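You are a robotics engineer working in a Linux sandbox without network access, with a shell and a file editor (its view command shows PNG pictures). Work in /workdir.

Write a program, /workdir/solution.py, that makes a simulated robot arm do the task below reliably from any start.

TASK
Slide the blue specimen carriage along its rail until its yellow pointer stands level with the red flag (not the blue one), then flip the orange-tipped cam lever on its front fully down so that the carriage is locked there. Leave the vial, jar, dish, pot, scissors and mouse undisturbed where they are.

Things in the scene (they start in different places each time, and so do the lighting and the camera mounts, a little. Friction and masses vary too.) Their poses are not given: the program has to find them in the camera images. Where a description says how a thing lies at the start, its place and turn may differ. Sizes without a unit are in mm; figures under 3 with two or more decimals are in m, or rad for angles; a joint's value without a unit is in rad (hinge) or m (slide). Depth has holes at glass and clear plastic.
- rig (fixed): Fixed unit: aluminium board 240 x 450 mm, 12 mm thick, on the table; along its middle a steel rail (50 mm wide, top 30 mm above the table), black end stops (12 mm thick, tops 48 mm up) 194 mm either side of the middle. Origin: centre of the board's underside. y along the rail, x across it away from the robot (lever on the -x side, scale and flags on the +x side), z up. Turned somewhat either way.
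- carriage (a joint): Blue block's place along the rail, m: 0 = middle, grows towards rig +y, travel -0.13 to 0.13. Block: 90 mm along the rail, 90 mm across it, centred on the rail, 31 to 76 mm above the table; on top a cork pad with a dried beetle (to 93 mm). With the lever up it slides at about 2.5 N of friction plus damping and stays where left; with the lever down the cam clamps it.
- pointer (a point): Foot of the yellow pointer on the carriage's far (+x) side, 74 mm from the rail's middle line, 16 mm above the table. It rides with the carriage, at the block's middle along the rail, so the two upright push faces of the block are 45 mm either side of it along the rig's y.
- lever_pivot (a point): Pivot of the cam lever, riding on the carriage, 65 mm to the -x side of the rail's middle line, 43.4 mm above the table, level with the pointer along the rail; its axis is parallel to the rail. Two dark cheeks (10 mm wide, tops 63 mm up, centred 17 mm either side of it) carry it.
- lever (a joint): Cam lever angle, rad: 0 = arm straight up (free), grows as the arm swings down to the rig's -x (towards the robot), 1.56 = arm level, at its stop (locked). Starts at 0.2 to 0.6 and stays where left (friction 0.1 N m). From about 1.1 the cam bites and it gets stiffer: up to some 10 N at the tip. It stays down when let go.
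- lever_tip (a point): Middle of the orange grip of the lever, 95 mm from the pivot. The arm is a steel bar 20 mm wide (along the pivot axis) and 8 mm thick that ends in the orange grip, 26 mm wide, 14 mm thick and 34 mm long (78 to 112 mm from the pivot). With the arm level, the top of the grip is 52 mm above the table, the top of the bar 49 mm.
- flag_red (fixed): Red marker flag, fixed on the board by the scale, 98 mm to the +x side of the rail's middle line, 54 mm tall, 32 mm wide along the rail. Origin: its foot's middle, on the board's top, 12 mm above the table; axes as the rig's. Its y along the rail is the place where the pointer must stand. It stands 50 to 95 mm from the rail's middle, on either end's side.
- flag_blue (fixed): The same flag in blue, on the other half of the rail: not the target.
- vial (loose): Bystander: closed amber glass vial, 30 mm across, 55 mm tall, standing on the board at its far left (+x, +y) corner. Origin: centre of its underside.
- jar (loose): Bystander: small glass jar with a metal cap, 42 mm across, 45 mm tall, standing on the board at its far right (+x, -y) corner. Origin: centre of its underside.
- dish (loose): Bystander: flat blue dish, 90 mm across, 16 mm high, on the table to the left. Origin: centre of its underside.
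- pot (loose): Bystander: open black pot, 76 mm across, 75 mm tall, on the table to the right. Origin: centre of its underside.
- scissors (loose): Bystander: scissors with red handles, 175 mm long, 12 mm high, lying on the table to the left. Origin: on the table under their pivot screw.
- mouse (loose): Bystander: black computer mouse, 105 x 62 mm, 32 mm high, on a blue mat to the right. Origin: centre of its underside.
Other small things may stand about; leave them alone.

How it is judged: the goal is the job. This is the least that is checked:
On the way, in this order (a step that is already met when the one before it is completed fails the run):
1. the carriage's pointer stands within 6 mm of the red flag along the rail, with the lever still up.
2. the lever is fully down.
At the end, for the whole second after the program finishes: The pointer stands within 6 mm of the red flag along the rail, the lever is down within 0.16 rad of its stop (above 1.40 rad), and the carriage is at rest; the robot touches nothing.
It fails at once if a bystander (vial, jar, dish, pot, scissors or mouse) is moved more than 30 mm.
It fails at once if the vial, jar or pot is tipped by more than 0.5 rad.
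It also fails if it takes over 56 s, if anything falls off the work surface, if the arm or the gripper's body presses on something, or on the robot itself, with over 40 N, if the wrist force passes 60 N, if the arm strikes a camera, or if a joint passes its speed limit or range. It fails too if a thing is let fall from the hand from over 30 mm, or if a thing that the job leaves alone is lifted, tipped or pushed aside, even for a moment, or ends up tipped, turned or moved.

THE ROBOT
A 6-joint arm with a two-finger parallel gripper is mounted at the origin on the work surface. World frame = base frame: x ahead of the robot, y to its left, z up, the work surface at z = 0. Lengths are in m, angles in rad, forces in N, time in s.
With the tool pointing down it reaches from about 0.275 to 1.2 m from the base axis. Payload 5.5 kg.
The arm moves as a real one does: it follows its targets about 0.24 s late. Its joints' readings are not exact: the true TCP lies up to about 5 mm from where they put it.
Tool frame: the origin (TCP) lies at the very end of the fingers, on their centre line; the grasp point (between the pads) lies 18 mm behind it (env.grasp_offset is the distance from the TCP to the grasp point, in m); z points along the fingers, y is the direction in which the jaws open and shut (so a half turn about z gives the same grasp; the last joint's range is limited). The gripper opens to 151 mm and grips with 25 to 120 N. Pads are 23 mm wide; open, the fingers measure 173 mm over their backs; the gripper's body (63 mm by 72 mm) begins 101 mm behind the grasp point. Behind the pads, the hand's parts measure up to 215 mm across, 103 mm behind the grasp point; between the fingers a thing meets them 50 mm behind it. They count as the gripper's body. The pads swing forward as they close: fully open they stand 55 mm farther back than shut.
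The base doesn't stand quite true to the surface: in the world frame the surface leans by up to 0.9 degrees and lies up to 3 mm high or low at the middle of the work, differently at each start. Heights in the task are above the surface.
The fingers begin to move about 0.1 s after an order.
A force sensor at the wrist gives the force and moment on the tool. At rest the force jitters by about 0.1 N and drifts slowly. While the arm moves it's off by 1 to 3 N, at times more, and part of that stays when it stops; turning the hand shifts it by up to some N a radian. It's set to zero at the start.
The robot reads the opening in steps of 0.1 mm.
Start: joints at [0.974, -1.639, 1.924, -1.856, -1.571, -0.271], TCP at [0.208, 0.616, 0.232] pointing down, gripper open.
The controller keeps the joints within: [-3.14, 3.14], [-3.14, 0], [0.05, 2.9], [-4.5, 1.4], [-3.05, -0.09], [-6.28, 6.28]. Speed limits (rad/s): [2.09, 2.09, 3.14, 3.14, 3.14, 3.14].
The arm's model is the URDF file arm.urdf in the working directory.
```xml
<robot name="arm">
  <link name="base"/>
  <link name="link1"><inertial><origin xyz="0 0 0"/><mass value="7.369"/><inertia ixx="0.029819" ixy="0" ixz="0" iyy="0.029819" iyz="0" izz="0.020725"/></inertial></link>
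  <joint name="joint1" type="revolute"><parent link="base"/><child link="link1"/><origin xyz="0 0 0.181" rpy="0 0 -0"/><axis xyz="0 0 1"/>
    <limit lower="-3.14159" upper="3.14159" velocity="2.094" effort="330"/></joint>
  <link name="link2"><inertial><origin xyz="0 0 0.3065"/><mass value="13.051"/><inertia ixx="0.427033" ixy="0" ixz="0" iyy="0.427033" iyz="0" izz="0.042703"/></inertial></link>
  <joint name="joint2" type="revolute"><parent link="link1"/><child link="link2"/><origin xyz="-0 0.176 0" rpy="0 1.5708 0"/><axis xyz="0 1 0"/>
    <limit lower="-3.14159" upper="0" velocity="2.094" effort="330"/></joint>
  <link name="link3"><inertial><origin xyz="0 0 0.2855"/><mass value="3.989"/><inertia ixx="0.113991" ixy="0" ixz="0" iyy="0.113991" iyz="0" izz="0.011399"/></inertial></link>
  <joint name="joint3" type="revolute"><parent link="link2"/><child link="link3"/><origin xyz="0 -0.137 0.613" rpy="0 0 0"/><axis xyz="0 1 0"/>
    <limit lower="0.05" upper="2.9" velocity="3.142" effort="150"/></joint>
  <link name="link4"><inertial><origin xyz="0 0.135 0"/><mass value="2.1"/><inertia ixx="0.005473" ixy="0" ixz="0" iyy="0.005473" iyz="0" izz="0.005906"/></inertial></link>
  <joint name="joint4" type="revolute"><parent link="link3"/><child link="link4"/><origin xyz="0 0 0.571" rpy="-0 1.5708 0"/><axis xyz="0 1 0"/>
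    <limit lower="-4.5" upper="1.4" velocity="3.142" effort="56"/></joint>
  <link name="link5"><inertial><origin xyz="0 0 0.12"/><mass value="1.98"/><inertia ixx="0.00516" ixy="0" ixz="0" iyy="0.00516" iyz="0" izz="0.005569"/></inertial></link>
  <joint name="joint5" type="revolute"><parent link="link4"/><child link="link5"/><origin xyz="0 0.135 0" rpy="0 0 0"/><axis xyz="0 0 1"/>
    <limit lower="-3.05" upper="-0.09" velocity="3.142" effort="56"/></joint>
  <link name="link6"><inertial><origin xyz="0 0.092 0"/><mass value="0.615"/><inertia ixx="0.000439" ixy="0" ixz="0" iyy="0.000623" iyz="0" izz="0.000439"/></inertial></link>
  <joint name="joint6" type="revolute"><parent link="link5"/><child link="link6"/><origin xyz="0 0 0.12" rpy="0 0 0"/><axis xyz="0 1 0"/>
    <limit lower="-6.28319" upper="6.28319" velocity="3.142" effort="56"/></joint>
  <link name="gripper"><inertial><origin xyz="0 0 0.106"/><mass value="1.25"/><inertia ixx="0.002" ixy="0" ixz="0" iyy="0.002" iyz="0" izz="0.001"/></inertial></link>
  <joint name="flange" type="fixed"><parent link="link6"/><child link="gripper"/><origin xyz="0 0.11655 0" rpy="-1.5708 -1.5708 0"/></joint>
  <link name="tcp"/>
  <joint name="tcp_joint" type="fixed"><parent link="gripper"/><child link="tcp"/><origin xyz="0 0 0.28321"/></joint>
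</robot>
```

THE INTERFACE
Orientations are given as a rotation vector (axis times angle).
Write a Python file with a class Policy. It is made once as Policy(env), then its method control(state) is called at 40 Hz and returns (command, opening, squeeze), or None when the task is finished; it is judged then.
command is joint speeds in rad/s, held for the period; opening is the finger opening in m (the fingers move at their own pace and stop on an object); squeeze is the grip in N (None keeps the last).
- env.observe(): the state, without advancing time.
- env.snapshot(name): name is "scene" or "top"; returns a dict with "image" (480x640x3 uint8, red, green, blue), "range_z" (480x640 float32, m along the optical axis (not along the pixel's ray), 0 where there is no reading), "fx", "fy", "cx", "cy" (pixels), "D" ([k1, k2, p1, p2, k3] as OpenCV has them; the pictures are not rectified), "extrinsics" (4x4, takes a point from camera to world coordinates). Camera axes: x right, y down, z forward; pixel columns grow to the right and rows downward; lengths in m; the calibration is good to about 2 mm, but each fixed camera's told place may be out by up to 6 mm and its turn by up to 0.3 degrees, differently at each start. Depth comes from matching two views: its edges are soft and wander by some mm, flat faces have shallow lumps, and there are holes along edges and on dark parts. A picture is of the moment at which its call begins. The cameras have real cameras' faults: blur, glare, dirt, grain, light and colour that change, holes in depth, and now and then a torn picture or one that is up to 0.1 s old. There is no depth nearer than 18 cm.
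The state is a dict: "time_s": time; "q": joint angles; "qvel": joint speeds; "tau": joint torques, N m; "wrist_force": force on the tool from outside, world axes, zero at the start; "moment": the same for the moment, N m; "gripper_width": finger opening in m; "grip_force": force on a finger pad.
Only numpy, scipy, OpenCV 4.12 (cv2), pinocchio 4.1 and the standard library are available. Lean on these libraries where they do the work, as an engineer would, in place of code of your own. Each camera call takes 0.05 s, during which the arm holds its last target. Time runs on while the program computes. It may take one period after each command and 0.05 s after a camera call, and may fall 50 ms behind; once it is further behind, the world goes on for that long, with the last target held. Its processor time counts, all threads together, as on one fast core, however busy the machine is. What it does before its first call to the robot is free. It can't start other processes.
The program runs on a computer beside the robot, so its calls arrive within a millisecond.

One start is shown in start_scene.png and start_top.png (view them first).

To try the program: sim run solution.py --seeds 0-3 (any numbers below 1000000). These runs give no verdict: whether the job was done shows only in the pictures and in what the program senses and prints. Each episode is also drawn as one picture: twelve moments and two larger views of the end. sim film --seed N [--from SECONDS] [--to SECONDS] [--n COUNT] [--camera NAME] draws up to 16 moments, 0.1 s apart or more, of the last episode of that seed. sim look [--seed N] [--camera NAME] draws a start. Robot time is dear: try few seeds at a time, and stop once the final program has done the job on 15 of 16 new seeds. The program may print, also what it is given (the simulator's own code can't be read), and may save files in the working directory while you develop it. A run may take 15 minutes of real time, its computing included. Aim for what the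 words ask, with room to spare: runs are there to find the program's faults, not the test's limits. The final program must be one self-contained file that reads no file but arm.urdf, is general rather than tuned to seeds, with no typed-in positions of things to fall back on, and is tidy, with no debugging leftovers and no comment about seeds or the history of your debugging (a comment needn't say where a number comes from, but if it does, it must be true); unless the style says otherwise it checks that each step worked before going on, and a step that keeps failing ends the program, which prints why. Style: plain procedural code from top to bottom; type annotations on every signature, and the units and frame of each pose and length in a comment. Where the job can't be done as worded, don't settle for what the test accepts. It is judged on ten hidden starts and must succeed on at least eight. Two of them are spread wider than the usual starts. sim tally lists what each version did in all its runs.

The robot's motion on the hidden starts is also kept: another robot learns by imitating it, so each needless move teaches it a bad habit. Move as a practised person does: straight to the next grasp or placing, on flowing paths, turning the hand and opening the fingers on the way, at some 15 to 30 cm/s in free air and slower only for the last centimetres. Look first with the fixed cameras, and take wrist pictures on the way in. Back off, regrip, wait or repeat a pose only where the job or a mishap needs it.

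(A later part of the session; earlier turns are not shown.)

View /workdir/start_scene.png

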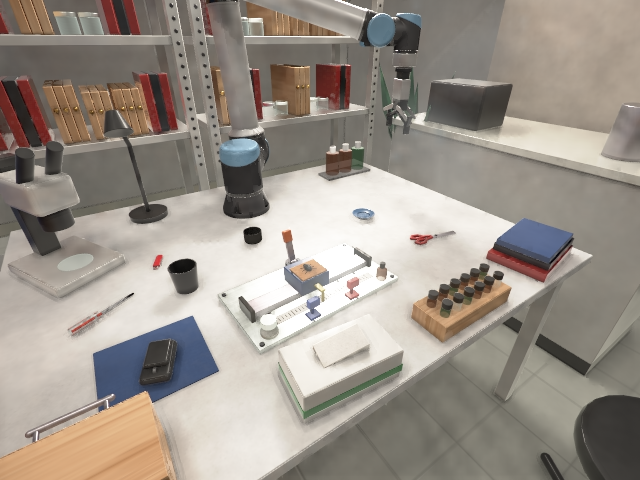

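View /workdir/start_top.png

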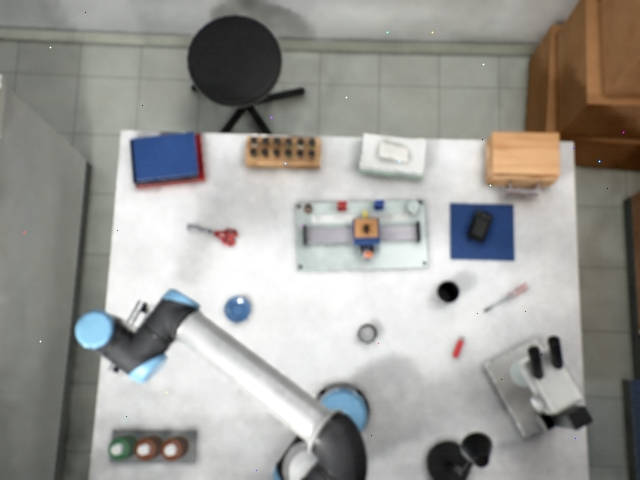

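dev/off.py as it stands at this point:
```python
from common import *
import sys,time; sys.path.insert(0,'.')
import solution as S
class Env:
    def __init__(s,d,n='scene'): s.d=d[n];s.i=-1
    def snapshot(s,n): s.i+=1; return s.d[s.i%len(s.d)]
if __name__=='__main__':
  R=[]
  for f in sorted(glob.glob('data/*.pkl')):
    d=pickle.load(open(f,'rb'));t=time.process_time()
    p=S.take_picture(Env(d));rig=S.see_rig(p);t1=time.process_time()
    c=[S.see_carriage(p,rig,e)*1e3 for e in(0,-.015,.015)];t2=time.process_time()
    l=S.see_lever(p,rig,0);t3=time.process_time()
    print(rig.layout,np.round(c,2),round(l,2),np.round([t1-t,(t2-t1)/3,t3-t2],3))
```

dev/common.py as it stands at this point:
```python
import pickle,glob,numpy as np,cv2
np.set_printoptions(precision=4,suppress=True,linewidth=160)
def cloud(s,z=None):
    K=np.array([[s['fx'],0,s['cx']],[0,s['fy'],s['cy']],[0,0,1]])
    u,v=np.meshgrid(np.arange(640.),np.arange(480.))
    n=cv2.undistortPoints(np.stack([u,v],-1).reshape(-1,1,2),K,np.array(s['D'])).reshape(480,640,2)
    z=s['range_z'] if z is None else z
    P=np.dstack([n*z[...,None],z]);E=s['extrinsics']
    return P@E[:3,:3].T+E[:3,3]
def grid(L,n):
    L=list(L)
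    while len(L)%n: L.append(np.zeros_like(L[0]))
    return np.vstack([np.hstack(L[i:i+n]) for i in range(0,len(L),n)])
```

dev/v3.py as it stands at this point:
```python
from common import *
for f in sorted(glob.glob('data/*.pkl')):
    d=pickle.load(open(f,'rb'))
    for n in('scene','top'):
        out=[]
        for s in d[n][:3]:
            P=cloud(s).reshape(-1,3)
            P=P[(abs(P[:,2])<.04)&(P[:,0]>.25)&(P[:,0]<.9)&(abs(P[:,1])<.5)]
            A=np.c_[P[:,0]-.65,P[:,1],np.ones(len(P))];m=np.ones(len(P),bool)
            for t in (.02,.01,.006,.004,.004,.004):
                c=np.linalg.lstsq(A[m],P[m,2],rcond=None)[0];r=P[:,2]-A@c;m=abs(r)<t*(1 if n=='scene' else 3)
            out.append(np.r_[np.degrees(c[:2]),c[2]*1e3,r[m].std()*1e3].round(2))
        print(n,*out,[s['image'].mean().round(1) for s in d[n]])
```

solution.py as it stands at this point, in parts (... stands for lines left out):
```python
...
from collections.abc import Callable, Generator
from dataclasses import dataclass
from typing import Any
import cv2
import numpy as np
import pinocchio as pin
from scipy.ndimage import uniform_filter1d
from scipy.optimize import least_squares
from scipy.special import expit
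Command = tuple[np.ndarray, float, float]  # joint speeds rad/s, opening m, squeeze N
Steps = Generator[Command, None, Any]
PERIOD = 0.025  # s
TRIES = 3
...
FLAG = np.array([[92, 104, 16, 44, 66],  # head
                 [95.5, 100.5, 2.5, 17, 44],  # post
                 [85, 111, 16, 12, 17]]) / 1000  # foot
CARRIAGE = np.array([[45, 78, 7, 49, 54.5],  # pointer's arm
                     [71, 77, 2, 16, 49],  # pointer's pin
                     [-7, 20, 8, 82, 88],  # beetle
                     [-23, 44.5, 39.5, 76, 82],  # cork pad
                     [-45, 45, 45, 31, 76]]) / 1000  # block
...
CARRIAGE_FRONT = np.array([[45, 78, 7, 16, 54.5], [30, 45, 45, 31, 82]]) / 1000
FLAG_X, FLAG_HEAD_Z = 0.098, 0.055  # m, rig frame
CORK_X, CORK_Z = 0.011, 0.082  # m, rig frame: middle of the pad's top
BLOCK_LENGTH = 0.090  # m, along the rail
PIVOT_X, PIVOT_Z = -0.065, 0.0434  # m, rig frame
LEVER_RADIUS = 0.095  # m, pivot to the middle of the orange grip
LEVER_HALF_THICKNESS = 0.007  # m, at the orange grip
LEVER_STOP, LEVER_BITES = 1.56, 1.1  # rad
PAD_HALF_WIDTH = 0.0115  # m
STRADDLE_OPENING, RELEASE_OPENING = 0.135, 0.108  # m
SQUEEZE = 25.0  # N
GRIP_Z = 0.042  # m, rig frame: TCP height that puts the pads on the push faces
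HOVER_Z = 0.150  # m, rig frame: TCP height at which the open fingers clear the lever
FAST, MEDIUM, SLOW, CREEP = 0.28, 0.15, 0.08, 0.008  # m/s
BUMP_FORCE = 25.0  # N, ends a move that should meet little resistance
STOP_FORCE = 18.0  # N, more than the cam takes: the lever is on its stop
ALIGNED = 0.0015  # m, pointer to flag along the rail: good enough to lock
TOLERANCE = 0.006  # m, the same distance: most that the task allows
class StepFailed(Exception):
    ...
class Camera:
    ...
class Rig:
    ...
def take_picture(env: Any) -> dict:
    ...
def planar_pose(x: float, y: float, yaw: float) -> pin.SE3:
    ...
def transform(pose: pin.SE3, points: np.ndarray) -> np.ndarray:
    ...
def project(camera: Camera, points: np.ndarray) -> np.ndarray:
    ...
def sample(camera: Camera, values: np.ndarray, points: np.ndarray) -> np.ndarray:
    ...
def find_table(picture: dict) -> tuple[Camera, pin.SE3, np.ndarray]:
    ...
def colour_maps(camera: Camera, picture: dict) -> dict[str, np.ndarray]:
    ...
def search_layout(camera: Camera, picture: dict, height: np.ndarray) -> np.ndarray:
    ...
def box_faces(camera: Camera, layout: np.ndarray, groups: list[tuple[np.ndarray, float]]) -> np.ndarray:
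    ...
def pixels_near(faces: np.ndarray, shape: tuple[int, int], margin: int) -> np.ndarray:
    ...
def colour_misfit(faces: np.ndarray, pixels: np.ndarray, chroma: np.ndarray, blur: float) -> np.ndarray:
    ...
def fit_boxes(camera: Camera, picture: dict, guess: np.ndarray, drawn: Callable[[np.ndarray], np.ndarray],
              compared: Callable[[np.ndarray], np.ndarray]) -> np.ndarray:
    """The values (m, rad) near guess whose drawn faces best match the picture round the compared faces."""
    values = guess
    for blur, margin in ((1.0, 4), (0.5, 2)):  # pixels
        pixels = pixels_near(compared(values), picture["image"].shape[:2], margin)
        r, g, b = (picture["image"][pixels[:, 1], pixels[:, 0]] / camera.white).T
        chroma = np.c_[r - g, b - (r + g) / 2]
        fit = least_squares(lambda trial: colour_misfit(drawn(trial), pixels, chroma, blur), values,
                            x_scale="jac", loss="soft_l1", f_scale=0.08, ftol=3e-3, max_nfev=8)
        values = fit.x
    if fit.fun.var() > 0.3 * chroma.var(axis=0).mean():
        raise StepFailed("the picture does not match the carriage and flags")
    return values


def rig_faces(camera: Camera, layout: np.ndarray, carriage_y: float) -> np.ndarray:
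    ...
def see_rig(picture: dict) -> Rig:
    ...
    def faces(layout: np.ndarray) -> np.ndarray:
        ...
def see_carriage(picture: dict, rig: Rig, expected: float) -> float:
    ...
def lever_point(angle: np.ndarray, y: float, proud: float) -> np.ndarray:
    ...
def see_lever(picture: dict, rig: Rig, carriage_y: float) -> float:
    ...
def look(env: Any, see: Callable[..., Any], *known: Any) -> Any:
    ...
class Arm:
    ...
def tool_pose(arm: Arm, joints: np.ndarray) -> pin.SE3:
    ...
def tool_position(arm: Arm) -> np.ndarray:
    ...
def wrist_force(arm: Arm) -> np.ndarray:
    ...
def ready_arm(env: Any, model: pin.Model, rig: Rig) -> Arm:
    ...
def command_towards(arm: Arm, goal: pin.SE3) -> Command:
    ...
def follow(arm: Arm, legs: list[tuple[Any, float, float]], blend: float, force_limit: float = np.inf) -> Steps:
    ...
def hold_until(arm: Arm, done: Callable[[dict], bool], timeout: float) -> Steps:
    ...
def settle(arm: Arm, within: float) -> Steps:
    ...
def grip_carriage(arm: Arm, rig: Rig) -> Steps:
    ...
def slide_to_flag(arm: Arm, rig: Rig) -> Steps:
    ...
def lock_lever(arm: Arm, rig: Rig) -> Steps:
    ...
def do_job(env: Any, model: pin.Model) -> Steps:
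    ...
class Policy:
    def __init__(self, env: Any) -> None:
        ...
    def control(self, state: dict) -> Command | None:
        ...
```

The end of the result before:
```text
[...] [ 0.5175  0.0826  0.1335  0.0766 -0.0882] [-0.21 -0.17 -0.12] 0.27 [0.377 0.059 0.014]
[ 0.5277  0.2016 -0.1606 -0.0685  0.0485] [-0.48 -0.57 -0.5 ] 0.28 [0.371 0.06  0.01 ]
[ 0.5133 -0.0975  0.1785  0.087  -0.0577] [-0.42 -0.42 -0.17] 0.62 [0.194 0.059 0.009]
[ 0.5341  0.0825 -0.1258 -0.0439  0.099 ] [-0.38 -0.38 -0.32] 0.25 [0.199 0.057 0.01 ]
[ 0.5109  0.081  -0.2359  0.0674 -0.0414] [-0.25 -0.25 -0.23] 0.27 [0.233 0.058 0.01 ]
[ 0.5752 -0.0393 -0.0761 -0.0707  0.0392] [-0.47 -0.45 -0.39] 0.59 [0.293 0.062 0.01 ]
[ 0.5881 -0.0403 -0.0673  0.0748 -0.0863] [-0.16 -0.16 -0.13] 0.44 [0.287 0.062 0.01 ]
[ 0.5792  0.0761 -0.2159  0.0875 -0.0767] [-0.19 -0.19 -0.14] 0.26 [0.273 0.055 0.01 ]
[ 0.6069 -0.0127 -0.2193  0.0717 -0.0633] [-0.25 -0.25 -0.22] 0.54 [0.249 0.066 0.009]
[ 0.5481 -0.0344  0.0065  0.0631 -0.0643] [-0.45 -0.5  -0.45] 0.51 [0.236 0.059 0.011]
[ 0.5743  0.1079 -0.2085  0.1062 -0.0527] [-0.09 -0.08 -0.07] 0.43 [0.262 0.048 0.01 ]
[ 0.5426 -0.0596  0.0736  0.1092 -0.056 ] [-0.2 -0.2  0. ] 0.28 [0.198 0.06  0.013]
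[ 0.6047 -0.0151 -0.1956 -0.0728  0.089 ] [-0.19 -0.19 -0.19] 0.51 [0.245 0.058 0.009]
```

```bash
cd /workdir; python3 - <<'E'
s=open('solution.py').read()
s=s.replace("""        fit = least_squares(lambda trial: colour_misfit(drawn(trial), pixels, chroma, blur), values,
                            x_scale="jac", loss="soft_l1", f_scale=0.08, ftol=3e-3, max_nfev=8)
        values = fit.x
""","""        fit = least_squares(lambda step: colour_misfit(drawn(values + step), pixels, chroma, blur),
                            np.zeros(len(values)), x_scale="jac", loss="soft_l1", f_scale=0.08,
                            ftol=3e-3, max_nfev=8)
        values = values + fit.x
""")
open('solution.py','w').write(s)
E
cat > dev/top.py <<'E'
from off import *
from scipy.optimize import least_squares
def topfit(shots,layout,car=0.):
    """independent measure from the top camera: returns red flag y minus carriage y"""
    p=dict(shots[0]);p['image']=np.median([s['image'] for s in shots],0).astype(np.uint8);p['range_z']=np.median([s['range_z'] for s in shots],0)
    cam,tab,h=S.find_table(p)
    F=lambda x:S.rig_faces(cam,x,car)
    x=layout.copy()
    for blur,m in((2,8),(1.3,5),(1.,4)):
        px=S.pixels_near(F(x),(480,640),m);r,g,b=(p['image'][px[:,1],px[:,0]]/cam.white).T;ch=np.c_[r-g,b-(r+g)/2]
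        x=x+least_squares(lambda s:S.colour_misfit(F(x+s),px,ch,blur),np.zeros(5),x_scale='jac',loss='soft_l1',f_scale=.08).x
    return x
if __name__=='__main__':
  R=[]
  for f in sorted(glob.glob('data/*.pkl')):
    d=pickle.load(open(f,'rb'));rig=S.see_rig(S.take_picture(Env(d)))
    x=topfit(d['top'],rig.layout);R.append((x-rig.layout)*1e3);print(R[-1].round(1),rig.layout[3].round(3))
  print(np.mean(R,0),np.std(R,0))
E
export OMP_NUM_THREADS=1 OPENBLAS_NUM_THREADS=1; python3 dev/top.py
cat > dev/tail.py <<'E'

# ---- development wrapper
import pickle as _pk, time as _tm
class _Env:
    def __init__(s,e): s.e=e; s.shots=[]
    def observe(s): return s.e.observe()
    def snapshot(s,n):
        t=s.e.observe()['time_s']; x=s.e.snapshot(n); s.shots.append((t,x)); return x
_P=Policy; _ready=ready_arm; _G={}
def ready_arm(env,model,rig):
    a=_ready(env,model,rig); _G['arm']=a; _G['rig']=rig; return a
class Policy:
    def __init__(s,env): s.env=_Env(env); s.p=_P(s.env); s.log=[]; s.n=0
    def control(s,st):
        c=s.p.control(st) if s.n==0 else None
        if c is not None:
            s.log.append((st,c,_G['arm'].target.copy())); return c
        tend=s.env.observe()['time_s']
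        top=[s.env.e.snapshot('top') for _ in range(2)]
        name='%d'%(_tm.time_ns()%10**12)
        a=_G.get('arm')
        _pk.dump(dict(log=s.log,shots=s.env.shots,top=top,rig=a and a.rig.homogeneous,layout=a and _G['rig'].layout),open('/workdir/logs/%s.pkl'%name,'wb'))
        print('log',name,'t=%.2f'%tend, a and _G['rig'].layout.round(4))
        return None
E
mkdir -p logs; cat solution.py dev/tail.py > dev/logged.py; sim run dev/logged.py --seeds 0-1 --film
```

```text
[ 0.9 -8.1 12.6 -1.1 -2.4] -0.097
[ 5.9  4.2 23.1 -1.5 -2.9] -0.064
[-12.7  24.1   4.5  -4.6  -1.5] -0.09
[ 8.   0.3  9.9 -1.6 -1.2] -0.067
[-4.3 -2.6 -6.3 -1.1 -1.6] 0.086
[  3.3   3.4 -12.5   0.6  -1.2] 0.074
[ 7.7 -5.7 16.9 -2.5 -3.7] -0.058
[-6.2 -0.3  4.9 -1.8 -2.3] -0.075
[ -5.9  -2.5 -20.6   0.1   0.6] 0.063
[-17.2   4.4 -74.8   7.7  26.6] 0.102
[-6.1  0.5  4.4 -0.9 -0.8] -0.044
[ 9.3 -3.9 -9.6  2.   2.2] 0.077
[ 3.6  6.3  5.3 -3.6 -4.5] -0.068
[  0.1   2.3 -13.1  -0.6   2.5] 0.087
[ 6.9  3.7 10.4 -1.5 -1.6] -0.044
[-1.1  3.4 -4.2 -2.6 -1.7] 0.067
[ -3.  -14.4   9.   -1.2  -1.7] -0.071
[-11.4   9.9 -11.3   0.3   0. ] 0.075
[-9.6  7.2 -3.7 -2.3 -1.1] 0.088
[  1.1  12.7 -11.5   0.5  -1.4] 0.072
[-12.2  -4.2  -2.7  -0.    0.9] 0.063
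[  6.   13.7 -24.9  -4.3   0.7] 0.106
[  3.   -4.  -19.   -0.8   1.7] 0.109
[-3.6 -6.  11.7 -1.3  1.7] -0.073
[-1.5631  1.8597 -4.2228 -0.923   0.3074] [ 7.3149  7.9522 19.1765  2.3481  5.7642]
seed 0: ran (14.77 s, 0.1 s of it while the program computed)
  peaks (forces smoothed over 0.04 s; joint_speed as a share of its limit): {'wrist_N': 30.19, 'joint_speed': 0.26}
  printed:
    lever 1.4700000000000015
    Locked with the pointer -0.3 mm from the red flag.
    log 149021416167 t=13.38 [ 0.5899  0.0596 -0.2473 -0.0638  0.081 ]
seed 1: ran (6.32 s, 0.07 s of it while the program computed)
  peaks (forces smoothed over 0.04 s; joint_speed as a share of its limit): {'wrist_N': 26.97, 'joint_speed': 0.25}
  printed:
    Stopped: the carriage is jammed.
    log 124863687874 t=4.92 [ 0.5546  0.1558  0.226  -0.0904  0.0697]
seed 0 drawn, picture: /workdir/pics/film_26_0.png
seed 1 drawn, picture: /workdir/pics/film_26_1.png
2 run
```

View /workdir/pics/film_26_0.png

```bash
cd /workdir; cat > dev/lg.py <<'E'
from common import *
import sys,pinocchio as pin; sys.path.insert(0,'.')
m=pin.buildModelFromUrdf('arm.urdf');dd=m.createData()
def fk(q):
    pin.framesForwardKinematics(m,dd,q);return dd.oMf[m.getFrameId('tcp')].copy()
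def table(name):
    d=pickle.load(open('logs/%s.pkl'%name,'rb'));T=pin.SE3(d['rig'])
    return d,np.array([np.r_[st['time_s'],T.actInv(fk(tg)).translation*1e3,T.actInv(fk(st['q'])).translation*1e3,T.rotation.T@st['wrist_force'],c[1]*1e3,st['gripper_width']*1e3,st['grip_force']] for st,c,tg in d['log']])
if __name__=='__main__':
    d,A=table(sys.argv[1]);a,b,k=float(sys.argv[2]),float(sys.argv[3]),int(sys.argv[4])
    for r in A[(A[:,0]>=a)&(A[:,0]<=b)][::k]: print('%.3f tgt %6.1f %6.1f %6.1f act %6.1f %6.1f %6.1f F %5.1f %5.1f %5.1f op %5.1f w %5.1f g %4.1f'%tuple(r))
E
python3 dev/lg.py 149021416167 0 20 4; echo; python3 dev/lg.py 124863687874 3 20 2
```

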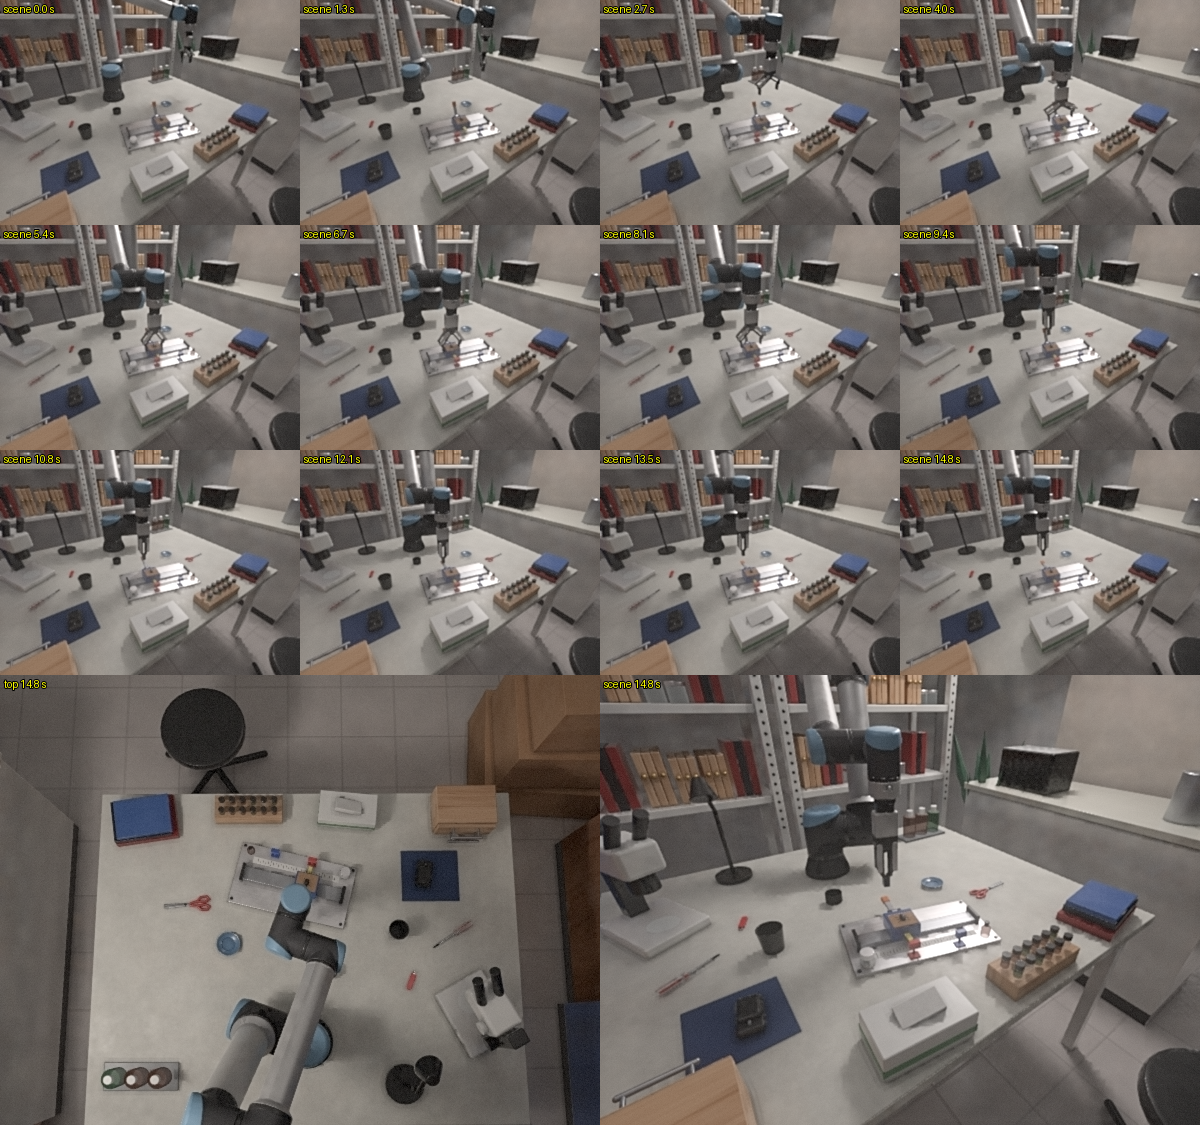

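```text
0.000 tgt -508.1  448.1  221.2 act -508.1  448.1  221.2 F   0.0   0.0   0.0 op 135.0 w 150.8 g  0.0
0.350 tgt -507.6  447.7  221.1 act -508.1  448.1  221.2 F   0.0   0.2   0.0 op 135.0 w 150.8 g  0.0
0.450 tgt -504.4  444.9  220.7 act -508.0  448.0  221.2 F   0.0   0.1   0.2 op 135.0 w 140.7 g  0.0
0.550 tgt -495.7  437.2  219.4 act -507.2  447.3  221.0 F  -0.6   0.4  -0.6 op 135.0 w 135.1 g  0.0
0.650 tgt -480.4  423.7  217.3 act -504.0  444.6  220.6 F  -1.4   1.6   0.3 op 135.0 w 135.1 g  0.0
0.750 tgt -461.0  406.6  214.6 act -496.6  438.2  219.6 F  -2.5  -0.4   0.9 op 135.0 w 135.1 g  0.0
0.850 tgt -440.2  388.2  211.7 act -484.3  427.6  218.0 F  -0.1  -0.5   0.3 op 135.0 w 135.1 g  0.0
0.950 tgt -419.3  369.8  208.7 act -467.9  413.6  215.8 F  -0.9  -0.8  -1.0 op 135.0 w 135.1 g  0.0
1.050 tgt -398.4  351.4  205.8 act -449.1  397.4  213.3 F  -0.2   0.6   0.4 op 135.0 w 135.1 g  0.0
1.150 tgt -377.5  333.0  202.9 act -429.1  380.0  210.6 F   1.0   0.5  -0.0 op 135.0 w 135.1 g  0.0
1.250 tgt -356.7  314.6  200.0 act -408.6  362.1  207.7 F  -0.2   0.1   0.1 op 135.0 w 135.1 g  0.0
1.350 tgt -335.8  296.1  197.0 act -387.9  343.9  204.8 F  -0.7   1.2  -2.3 op 135.0 w 135.1 g  0.0
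1.450 tgt -314.9  277.7  194.1 act -367.1  325.6  201.9 F   0.8  -1.7  -0.2 op 135.0 w 135.1 g  0.0
1.550 tgt -294.0  259.3  191.2 act -346.2  307.3  198.9 F   0.1   1.0   0.3 op 135.0 w 135.1 g  0.0
1.650 tgt -273.1  240.9  188.3 act -325.4  288.9  196.0 F   0.8   1.1   1.4 op 135.0 w 135.1 g  0.0
1.750 tgt -252.2  222.5  185.3 act -304.5  270.6  193.1 F   0.4   1.1  -0.5 op 135.0 w 135.1 g  0.0
1.850 tgt -231.3  204.0  182.4 act -283.7  252.2  190.0 F   2.1  -0.3  -0.8 op 135.0 w 135.1 g  0.0
1.950 tgt -210.5  185.6  179.5 act -262.9  233.9  187.1 F   3.0   0.2  -0.9 op 135.0 w 135.1 g  0.0
2.050 tgt -189.6  167.2  176.6 act -242.1  215.5  184.1 F   3.0   0.5   0.4 op 135.0 w 135.1 g  0.0
2.150 tgt -168.7  148.8  173.6 act -221.2  197.2  181.2 F  -0.0   0.4  -0.8 op 135.0 w 135.1 g  0.0
2.250 tgt -147.8  130.4  170.7 act -200.4  178.8  178.3 F   2.0  -0.4   1.3 op 135.0 w 135.1 g  0.0
2.350 tgt -126.9  111.9  167.8 act -179.6  160.4  175.3 F   1.5  -0.4  -0.8 op 135.0 w 135.1 g  0.0
2.450 tgt -106.0   93.5  164.9 act -158.7  142.1  172.4 F   0.8   0.5  -0.6 op 135.0 w 135.1 g  0.0
2.550 tgt  -85.2   75.1  161.9 act -137.9  123.7  169.5 F   1.2  -0.8  -0.1 op 135.0 w 135.1 g  0.0
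2.650 tgt  -64.3   56.7  159.0 act -117.1  105.3  166.6 F   2.1  -0.8   0.1 op 135.0 w 135.1 g  0.0
2.750 tgt  -43.5   38.4  156.0 act  -96.2   86.9  163.7 F   2.3   0.8  -1.8 op 135.0 w 135.1 g  0.0
2.850 tgt  -24.6   21.7  151.9 act  -75.4   68.5  160.9 F   2.7  -2.3   1.1 op 135.0 w 135.1 g  0.0
2.950 tgt  -10.4    9.1  145.2 act  -55.0   50.4  157.7 F   2.8  -1.0   1.0 op 135.0 w 135.1 g  0.0
3.050 tgt   -2.8    2.5  134.5 act  -36.3   33.8  153.6 F   2.5  -3.3   1.8 op 135.0 w 135.1 g  0.0
3.150 tgt   -0.3    0.2  121.0 act  -21.2   20.1  147.4 F   3.0  -1.7   0.1 op 135.0 w 135.1 g  0.0
3.250 tgt   -0.0   -0.0  106.2 act  -10.9   10.7  138.3 F   2.8  -2.5   1.0 op 135.0 w 135.1 g  0.0
3.350 tgt   -0.0   -0.0   91.2 act   -5.0    5.2  126.6 F   2.2  -3.4   0.6 op 135.0 w 135.1 g  0.0
3.450 tgt   -0.0   -0.0   77.1 act   -2.2    2.4  113.2 F   1.5  -1.8   1.2 op 135.0 w 135.1 g  0.0
3.550 tgt   -0.0   -0.0   64.6 act   -0.7    1.1   99.2 F   2.6  -2.4  -1.0 op 135.0 w 135.1 g  0.0
3.650 tgt   -0.0   -0.0   54.7 act   -0.1    0.5   85.3 F   1.2  -1.7  -0.9 op 135.0 w 135.1 g  0.0
3.750 tgt   -0.0   -0.0   47.7 act    0.1    0.2   72.7 F   1.8  -1.4  -0.8 op 135.0 w 135.1 g  0.0
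3.850 tgt   -0.0   -0.0   43.8 act    0.1    0.1   62.0 F   2.4  -1.6  -0.2 op 135.0 w 135.1 g  0.0
3.950 tgt   -0.0    0.0   42.3 act   -0.0    0.0   53.8 F   1.6  -1.1  -0.9 op 135.0 w 135.1 g  0.0
4.050 tgt   -0.0    0.0   42.0 act   -0.1    0.0   48.3 F   1.9  -1.4  -0.5 op 135.0 w 135.1 g  0.0
4.150 tgt   -0.0    0.0   42.0 act   -0.1    0.0   45.1 F   1.8  -1.6  -0.4 op  80.0 w 135.1 g  0.0
4.250 tgt   -0.0    0.0   42.0 act   -0.0    0.0   43.4 F   2.3  -1.6  -0.4 op  80.0 w 132.4 g  0.0
4.350 tgt   -0.0    0.0   42.0 act   -0.0   -0.0   42.6 F   2.0  -1.7  -1.0 op  80.0 w 116.9 g  0.0
4.450 tgt   -0.0    0.0   42.0 act   -0.0   -0.0   42.3 F   1.9  -1.3  -0.8 op  80.0 w 100.7 g  0.0
4.700 tgt   -0.0   -0.2   42.0 act    0.3    0.2   42.6 F  -4.7  -0.5  13.6 op  80.0 w  89.6 g 26.2
4.800 tgt   -0.0   -2.6   42.0 act    0.3    0.1   42.6 F  -4.6   0.0  13.6 op  80.0 w  89.6 g 26.3
4.900 tgt   -0.0  -10.1   42.0 act    0.3   -0.3   42.6 F  -3.9   1.6  13.1 op  80.0 w  89.6 g 26.2
5.000 tgt   -0.0  -22.7   42.0 act    0.3   -2.8   42.6 F  -3.5   2.2  12.8 op  80.0 w  89.6 g 26.2
5.100 tgt   -0.0  -37.2   42.0 act    0.4   -8.9   42.6 F  -4.9   2.9  12.2 op  80.0 w  89.6 g 26.1
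5.200 tgt   -0.0  -49.6   42.0 act    0.5  -18.6   42.6 F  -4.0   1.9  13.0 op  80.0 w  89.6 g 26.2
5.300 tgt   -0.0  -56.7   42.0 act    0.6  -30.3   42.6 F  -3.6   2.1  13.9 op  80.0 w  89.6 g 26.3
5.400 tgt   -0.0  -58.9   42.0 act    0.6  -41.4   42.6 F  -4.5   2.0  12.7 op  80.0 w  89.6 g 26.3
5.500 tgt   -0.0  -59.1   42.0 act    0.7  -49.6   42.7 F  -2.9   0.3  12.7 op  80.0 w  89.6 g 26.3
5.600 tgt   -0.0  -59.1   42.0 act    0.7  -54.4   42.7 F  -1.5   0.9  11.8 op  80.0 w  89.6 g 26.3
5.700 tgt   -0.0  -59.1   42.0 act    0.7  -56.9   42.7 F  -0.5   0.8  11.0 op  80.0 w  89.6 g 26.3
5.800 tgt   -0.0  -59.1   42.0 act    0.7  -58.0   42.7 F   0.0   1.2  10.6 op  80.0 w  89.6 g 26.3
5.900 tgt   -0.0  -59.1   42.0 act    0.7  -58.5   42.7 F   0.2   1.0  10.6 op  80.0 w  89.6 g 26.3
6.000 tgt   -0.0  -59.1   42.0 act    0.7  -58.8   42.7 F   0.5   1.3  10.5 op  80.0 w  89.6 g 26.2
6.250 tgt   -0.0  -59.2   42.0 act    0.7  -58.9   42.7 F   0.2   1.3  10.2 op  80.0 w  89.6 g 26.3
6.350 tgt   -0.0  -59.5   42.0 act    0.7  -59.0   42.7 F   0.3   1.4  10.3 op  80.0 w  89.6 g 26.3
6.450 tgt   -0.0  -60.1   42.0 act    0.7  -59.1   42.7 F   0.3   1.4  10.1 op  80.0 w  89.6 g 26.3
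6.550 tgt   -0.0  -60.5   42.0 act    0.7  -59.3   42.7 F   0.2   1.0  10.2 op  80.0 w  89.6 g 26.3
6.650 tgt   -0.0  -60.6   42.0 act    0.7  -59.7   42.7 F   0.4   1.2  10.1 op  80.0 w  89.6 g 26.3
6.750 tgt   -0.0  -60.6   42.0 act    0.7  -60.1   42.7 F   0.4   1.4  10.4 op  80.0 w  89.6 g 26.3
6.850 tgt   -0.0  -60.6   42.0 act    0.7  -60.3   42.7 F   0.5   1.3  10.3 op  80.0 w  89.6 g 26.3
6.950 tgt   -0.0  -60.6   42.0 act    0.7  -60.4   42.7 F   0.1   1.4  10.3 op  80.0 w  89.6 g 26.3
7.050 tgt   -0.0  -60.6   42.0 act    0.7  -60.5   42.7 F   0.3   1.2  10.2 op  80.0 w  89.6 g 26.3
7.150 tgt   -0.0  -60.6   42.0 act    0.7  -60.5   42.7 F   0.1   1.3  10.0 op  80.0 w  89.6 g 26.3
7.250 tgt   -0.0  -60.6   42.0 act    0.7  -60.5   42.7 F   0.1   1.3  10.0 op 108.0 w  89.6 g 26.3
7.500 tgt   -0.0  -60.6   42.0 act    0.7  -60.5   42.7 F   0.3   1.2  10.2 op 108.0 w  89.6 g 26.3
7.600 tgt   -0.0  -60.6   42.9 act    0.0  -60.6   42.1 F   1.6  -1.2   0.1 op 108.0 w 104.0 g  0.0
7.700 tgt   -0.0  -60.6   47.6 act   -0.0  -60.6   42.2 F   1.8  -1.1  -0.4 op 108.0 w 108.0 g  0.0
7.800 tgt   -0.0  -60.6   57.9 act   -0.1  -60.6   43.4 F   2.0  -0.8  -0.6 op 108.0 w 108.0 g  0.0
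7.900 tgt   -0.0  -60.6   72.0 act   -0.2  -60.6   47.5 F   1.6  -0.6  -0.4 op 108.0 w 108.0 g  0.0
8.000 tgt   -0.1  -60.6   86.9 act   -0.1  -60.6   55.4 F   1.0  -1.9  -0.7 op 108.0 w 108.0 g  0.0
8.100 tgt   -1.9  -60.6  101.1 act    0.0  -60.6   66.6 F   1.9  -1.2   0.1 op 108.0 w 108.0 g  0.0
8.200 tgt   -7.6  -60.6  113.3 act   -0.2  -60.6   79.7 F   0.9  -1.2   0.2 op   0.0 w 108.0 g  0.0
8.300 tgt  -17.3  -60.6  123.5 act   -1.9  -60.7   93.0 F   3.2  -1.7  -0.1 op   0.0 w 105.4 g  0.0
8.400 tgt  -27.2  -60.6  131.7 act   -6.5  -60.7  105.5 F   2.4  -1.8   0.9 op   0.0 w  89.6 g  0.0
8.500 tgt  -33.6  -60.6  136.7 act  -13.7  -60.7  116.5 F   1.9  -1.2   0.0 op   0.0 w  73.7 g  0.0
8.600 tgt  -35.8  -60.6  138.4 act  -21.6  -60.6  125.4 F   2.1  -2.1  -0.4 op   0.0 w  57.7 g  0.0
8.700 tgt  -36.0  -60.6  138.6 act  -28.0  -60.6  131.7 F   1.4  -2.2   0.6 op   0.0 w  41.8 g  0.0
8.800 tgt  -36.0  -60.6  138.6 act  -32.0  -60.6  135.3 F   1.8  -1.2  -0.1 op   0.0 w  25.7 g  0.0
8.900 tgt  -36.0  -60.6  138.6 act  -34.1  -60.6  137.1 F   1.6  -1.8  -0.1 op   0.0 w   9.6 g  0.0
9.000 tgt  -36.1  -60.6  138.6 act  -35.1  -60.6  137.9 F   1.6  -1.9   0.3 op   0.0 w   0.0 g  0.0
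9.100 tgt  -38.8  -60.6  138.6 act  -35.6  -60.6  138.3 F   1.4  -1.7  -0.1 op   0.0 w   0.0 g  0.0
9.200 tgt  -46.0  -60.6  138.6 act  -36.4  -60.6  138.5 F   2.3  -1.9  -0.2 op   0.0 w   0.0 g  0.0
9.300 tgt  -54.0  -60.6  138.6 act  -39.1  -60.6  138.6 F   2.3  -1.8  -0.3 op   0.0 w   0.0 g  0.0
9.400 tgt  -62.0  -60.6  138.1 act  -44.2  -60.6  138.6 F   1.4  -1.9   0.6 op   0.0 w  -0.0 g  0.0
9.500 tgt  -69.9  -60.6  137.1 act  -50.7  -60.6  138.6 F   1.5  -1.5   0.0 op   0.0 w  -0.0 g  0.0
9.600 tgt  -77.7  -60.6  135.4 act  -58.0  -60.6  138.2 F   3.1  -1.9   1.3 op   0.0 w   0.0 g  0.0
9.700 tgt  -85.3  -60.6  133.0 act  -65.6  -60.6  137.4 F   2.1  -1.3  -0.1 op   0.0 w   0.0 g  0.0
9.800 tgt  -92.8  -60.6  130.0 act  -73.3  -60.6  136.0 F   1.8  -1.3   0.4 op   0.0 w   0.0 g  0.0
9.900 tgt  -99.9  -60.6  126.4 act  -80.9  -60.6  133.9 F   0.9  -1.2  -0.3 op   0.0 w   0.0 g  0.0
10.000 tgt -106.7  -60.6  122.2 act  -88.4  -60.6  131.3 F   1.5  -0.7  -0.6 op   0.0 w   0.0 g  0.0
10.100 tgt -113.1  -60.6  117.5 act  -95.6  -60.6  128.0 F   2.4  -1.2   0.3 op   0.0 w   0.0 g  0.0
10.200 tgt -119.1  -60.6  112.2 act -102.4  -60.6  124.3 F   2.4  -1.2  -0.1 op   0.0 w   0.0 g  0.6
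10.300 tgt -124.7  -60.6  106.5 act -108.9  -60.7  119.9 F   3.3  -2.2   0.9 op   0.0 w   0.0 g  0.6
10.400 tgt -129.7  -60.6  100.3 act -115.1  -60.7  115.0 F   2.5  -1.5   0.6 op   0.0 w   0.0 g  0.5
10.500 tgt -134.2  -60.6   93.7 act -120.9  -60.7  109.5 F   3.4  -2.4   1.2 op   0.0 w   0.0 g  0.5
10.600 tgt -138.2  -60.6   86.7 act -126.1  -60.7  103.6 F   3.7  -2.4   0.7 op   0.0 w   0.0 g  0.5
10.700 tgt -141.5  -60.6   79.5 act -130.9  -60.7   97.2 F   4.1  -2.3   1.7 op   0.0 w   0.0 g  0.5
10.800 tgt -144.4  -60.6   72.0 act -135.0  -60.7   90.6 F   2.9  -3.6   2.0 op   0.0 w   0.0 g  1.1
10.900 tgt -147.2  -60.6   65.6 act -138.5  -60.7   83.7 F   4.2  -2.7   3.9 op   0.0 w   0.0 g  2.2
11.000 tgt -148.4  -60.6   62.8 act -141.5  -60.8   76.8 F   6.8  -2.6   3.5 op   0.0 w   0.0 g  2.7
11.100 tgt -148.4  -60.6   62.0 act -143.8  -60.8   71.1 F   8.3  -3.1   3.8 op   0.0 w   0.0 g  2.8
11.200 tgt -148.4  -60.6   61.2 act -145.5  -60.8   67.2 F   7.4  -1.6   4.2 op   0.0 w   0.0 g  2.9
11.300 tgt -148.4  -60.6   60.4 act -146.3  -60.8   64.8 F   7.6  -2.3   5.2 op   0.0 w   0.0 g  2.9
11.400 tgt -148.4  -60.6   59.6 act -146.7  -60.8   63.3 F   8.0  -2.0   5.1 op   0.0 w   0.0 g  2.9
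11.500 tgt -148.4  -60.6   58.8 act -146.9  -60.8   62.1 F   7.6  -1.9   4.5 op   0.0 w   0.0 g  2.9
11.600 tgt -148.4  -60.6   58.0 act -147.0  -60.8   61.1 F   7.0  -1.9   5.5 op   0.0 w   0.0 g  2.9
11.700 tgt -148.4  -60.6   57.2 act -147.1  -60.8   60.2 F   6.6  -2.2   5.7 op   0.0 w   0.0 g  2.9
11.800 tgt -148.4  -60.6   56.4 act -147.2  -60.7   59.3 F   6.1  -1.8   5.9 op   0.0 w   0.0 g  3.0
11.900 tgt -148.4  -60.6   55.6 act -147.3  -60.7   58.5 F   5.9  -2.1   5.7 op   0.0 w   0.0 g  3.0
12.000 tgt -148.4  -60.6   54.8 act -147.4  -60.7   57.6 F   5.2  -2.2   5.6 op   0.0 w   0.0 g  3.0
12.100 tgt -148.4  -60.6   54.0 act -147.5  -60.7   56.8 F   4.3  -2.1   5.8 op   0.0 w   0.0 g  3.0
12.200 tgt -148.4  -60.6   53.2 act -147.5  -60.7   55.9 F   3.1  -2.2   8.4 op   0.0 w   0.0 g  4.2
12.300 tgt -148.4  -60.6   53.4 act -147.5  -60.8   55.3 F  -5.1  -1.6  20.8 op   0.0 w   0.0 g 10.6
12.400 tgt -148.4  -60.6   60.9 act -147.5  -60.8   54.9 F  -9.9  -1.6  29.7 op   0.0 w   0.0 g 14.8
12.500 tgt -148.4  -60.6   75.3 act -147.6  -60.7   55.9 F   2.3  -0.9  -0.2 op   0.0 w   0.0 g  0.0
12.600 tgt -148.4  -60.6   90.3 act -148.6  -60.6   60.8 F   1.8  -0.5  -0.5 op   0.0 w   0.0 g  0.0
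12.700 tgt -148.4  -60.6  104.4 act -148.4  -60.6   70.9 F   1.7  -2.6  -0.5 op   0.0 w  -0.0 g  0.0
12.800 tgt -148.4  -60.6  111.0 act -148.1  -60.6   83.4 F   1.1  -1.2  -0.1 op   0.0 w  -0.0 g  0.0
12.900 tgt -148.4  -60.6  111.4 act -147.9  -60.7   95.4 F   1.6  -1.5   0.1 op   0.0 w   0.0 g  0.0
13.000 tgt -148.4  -60.6  111.4 act -147.9  -60.7  103.5 F   2.2  -2.0   0.8 op   0.0 w  -0.0 g  0.0

3.017 tgt   -0.0    0.0   83.9 act   -1.5    4.6  120.1 F  -0.8  -0.5  -0.2 op 135.0 w 135.1 g  0.0
3.067 tgt   -0.0    0.0   77.0 act   -0.9    3.1  113.2 F  -1.6  -0.1  -0.1 op 135.0 w 135.1 g  0.0
3.117 tgt   -0.0    0.0   70.5 act   -0.4    2.0  106.2 F  -0.2  -0.7   0.4 op 135.0 w 135.1 g  0.0
3.167 tgt   -0.0    0.0   64.5 act   -0.1    1.3   99.1 F  -1.1   0.2   0.2 op 135.0 w 135.1 g  0.0
3.217 tgt   -0.0    0.0   59.2 act    0.0    0.9   92.1 F  -0.2   0.3  -0.8 op 135.0 w 135.1 g  0.0
3.267 tgt   -0.0    0.0   54.6 act    0.1    0.5   85.3 F  -0.9   0.4  -0.9 op 135.0 w 135.1 g  0.0
3.317 tgt   -0.0    0.0   50.8 act    0.2    0.3   78.7 F  -1.4   0.3  -0.9 op 135.0 w 135.1 g  0.0
3.367 tgt   -0.0    0.0   47.7 act    0.2    0.2   72.6 F  -1.9   0.2  -1.0 op 135.0 w 135.1 g  0.0
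3.417 tgt   -0.0    0.0   45.4 act    0.2    0.1   67.1 F   0.2   0.2   0.6 op 135.0 w 135.1 g  0.0
3.467 tgt   -0.0    0.0   43.8 act    0.1    0.1   62.0 F  -1.0   0.3  -0.2 op 135.0 w 135.1 g  0.0
3.517 tgt   -0.0    0.0   42.8 act    0.1    0.0   57.6 F  -2.5   0.6  -0.3 op 135.0 w 135.1 g  0.0
3.567 tgt    0.0    0.0   42.3 act    0.0    0.0   53.8 F  -1.7   0.2  -1.6 op 135.0 w 135.1 g  0.0
3.617 tgt    0.0    0.0   42.1 act   -0.0    0.0   50.7 F  -0.7  -0.1  -1.4 op 135.0 w 135.1 g  0.0
3.667 tgt    0.0    0.0   42.0 act   -0.0    0.0   48.3 F  -1.5   0.5  -0.9 op 135.0 w 135.1 g  0.0
3.717 tgt    0.0    0.0   42.0 act   -0.1    0.0   46.4 F  -1.0   0.3  -0.6 op 135.0 w 135.1 g  0.0
3.767 tgt    0.0    0.0   42.0 act   -0.1    0.0   45.1 F  -0.8   0.8  -0.8 op  80.0 w 135.1 g  0.0
3.817 tgt    0.0    0.0   42.0 act   -0.1    0.0   44.1 F  -0.6   0.4  -0.7 op  80.0 w 135.1 g  0.0
3.867 tgt    0.0    0.0   42.0 act   -0.0    0.0   43.4 F  -1.0   0.5  -1.0 op  80.0 w 132.4 g  0.0
3.917 tgt    0.0    0.0   42.0 act   -0.0    0.0   43.0 F  -1.3   0.7  -0.5 op  80.0 w 125.0 g  0.0
3.967 tgt    0.0    0.0   42.0 act   -0.0    0.0   42.6 F  -0.9   0.3  -0.7 op  80.0 w 116.9 g  0.0
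4.017 tgt    0.0    0.0   42.0 act   -0.0    0.1   42.4 F  -1.0  12.7   4.4 op  80.0 w 108.8 g  2.6
4.067 tgt    0.0    0.0   42.0 act    0.2    0.2   42.4 F  -0.3   6.1   2.6 op  80.0 w 100.7 g  1.3
4.117 tgt    0.0    0.0   42.0 act    0.2    0.3   42.4 F  -0.4   6.1   2.6 op  80.0 w  92.7 g  1.3
4.317 tgt    0.0   -0.2   42.0 act    0.3    0.0   42.5 F  -7.1   2.4  13.1 op  80.0 w  89.5 g 26.7
4.367 tgt    0.0   -0.9   42.0 act    0.3    0.0   42.5 F  -7.3   2.4  13.4 op  80.0 w  89.5 g 26.7
4.417 tgt    0.0   -2.6   42.0 act    0.3    0.0   42.5 F  -7.3   3.1  13.8 op  80.0 w  89.5 g 26.8
4.467 tgt    0.0   -5.6   42.0 act    0.3   -0.1   42.5 F  -7.3   3.4  13.5 op  80.0 w  89.5 g 26.9
4.517 tgt    0.0  -10.1   42.0 act    0.3   -0.5   42.5 F  -7.1   3.5  13.8 op  80.0 w  89.5 g 26.9
4.567 tgt    0.0  -15.9   42.0 act    0.3   -1.4   42.5 F  -7.0   3.8  14.0 op  80.0 w  89.5 g 26.9
4.617 tgt    0.0  -22.7   42.0 act    0.3   -3.0   42.5 F  -7.4   4.1  14.7 op  80.0 w  89.5 g 26.9
4.667 tgt    0.0  -30.0   42.0 act    0.3   -5.5   42.5 F  -7.8   3.9  14.5 op  80.0 w  89.5 g 26.9
4.717 tgt    0.0  -37.5   42.0 act    0.3   -9.0   42.5 F  -8.5   4.2  16.0 op  80.0 w  89.5 g 27.0
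4.767 tgt    0.0  -45.0   42.0 act    0.3  -13.5   42.5 F  -9.6   4.5  17.5 op  80.0 w  89.5 g 27.0
4.817 tgt    0.0  -52.5   42.0 act    0.3  -18.8   42.5 F -11.1   4.9  18.5 op  80.0 w  89.5 g 27.1
4.867 tgt    0.0  -59.6   42.0 act    0.3  -24.7   42.5 F -11.8   5.0  20.2 op  80.0 w  89.5 g 27.2
```

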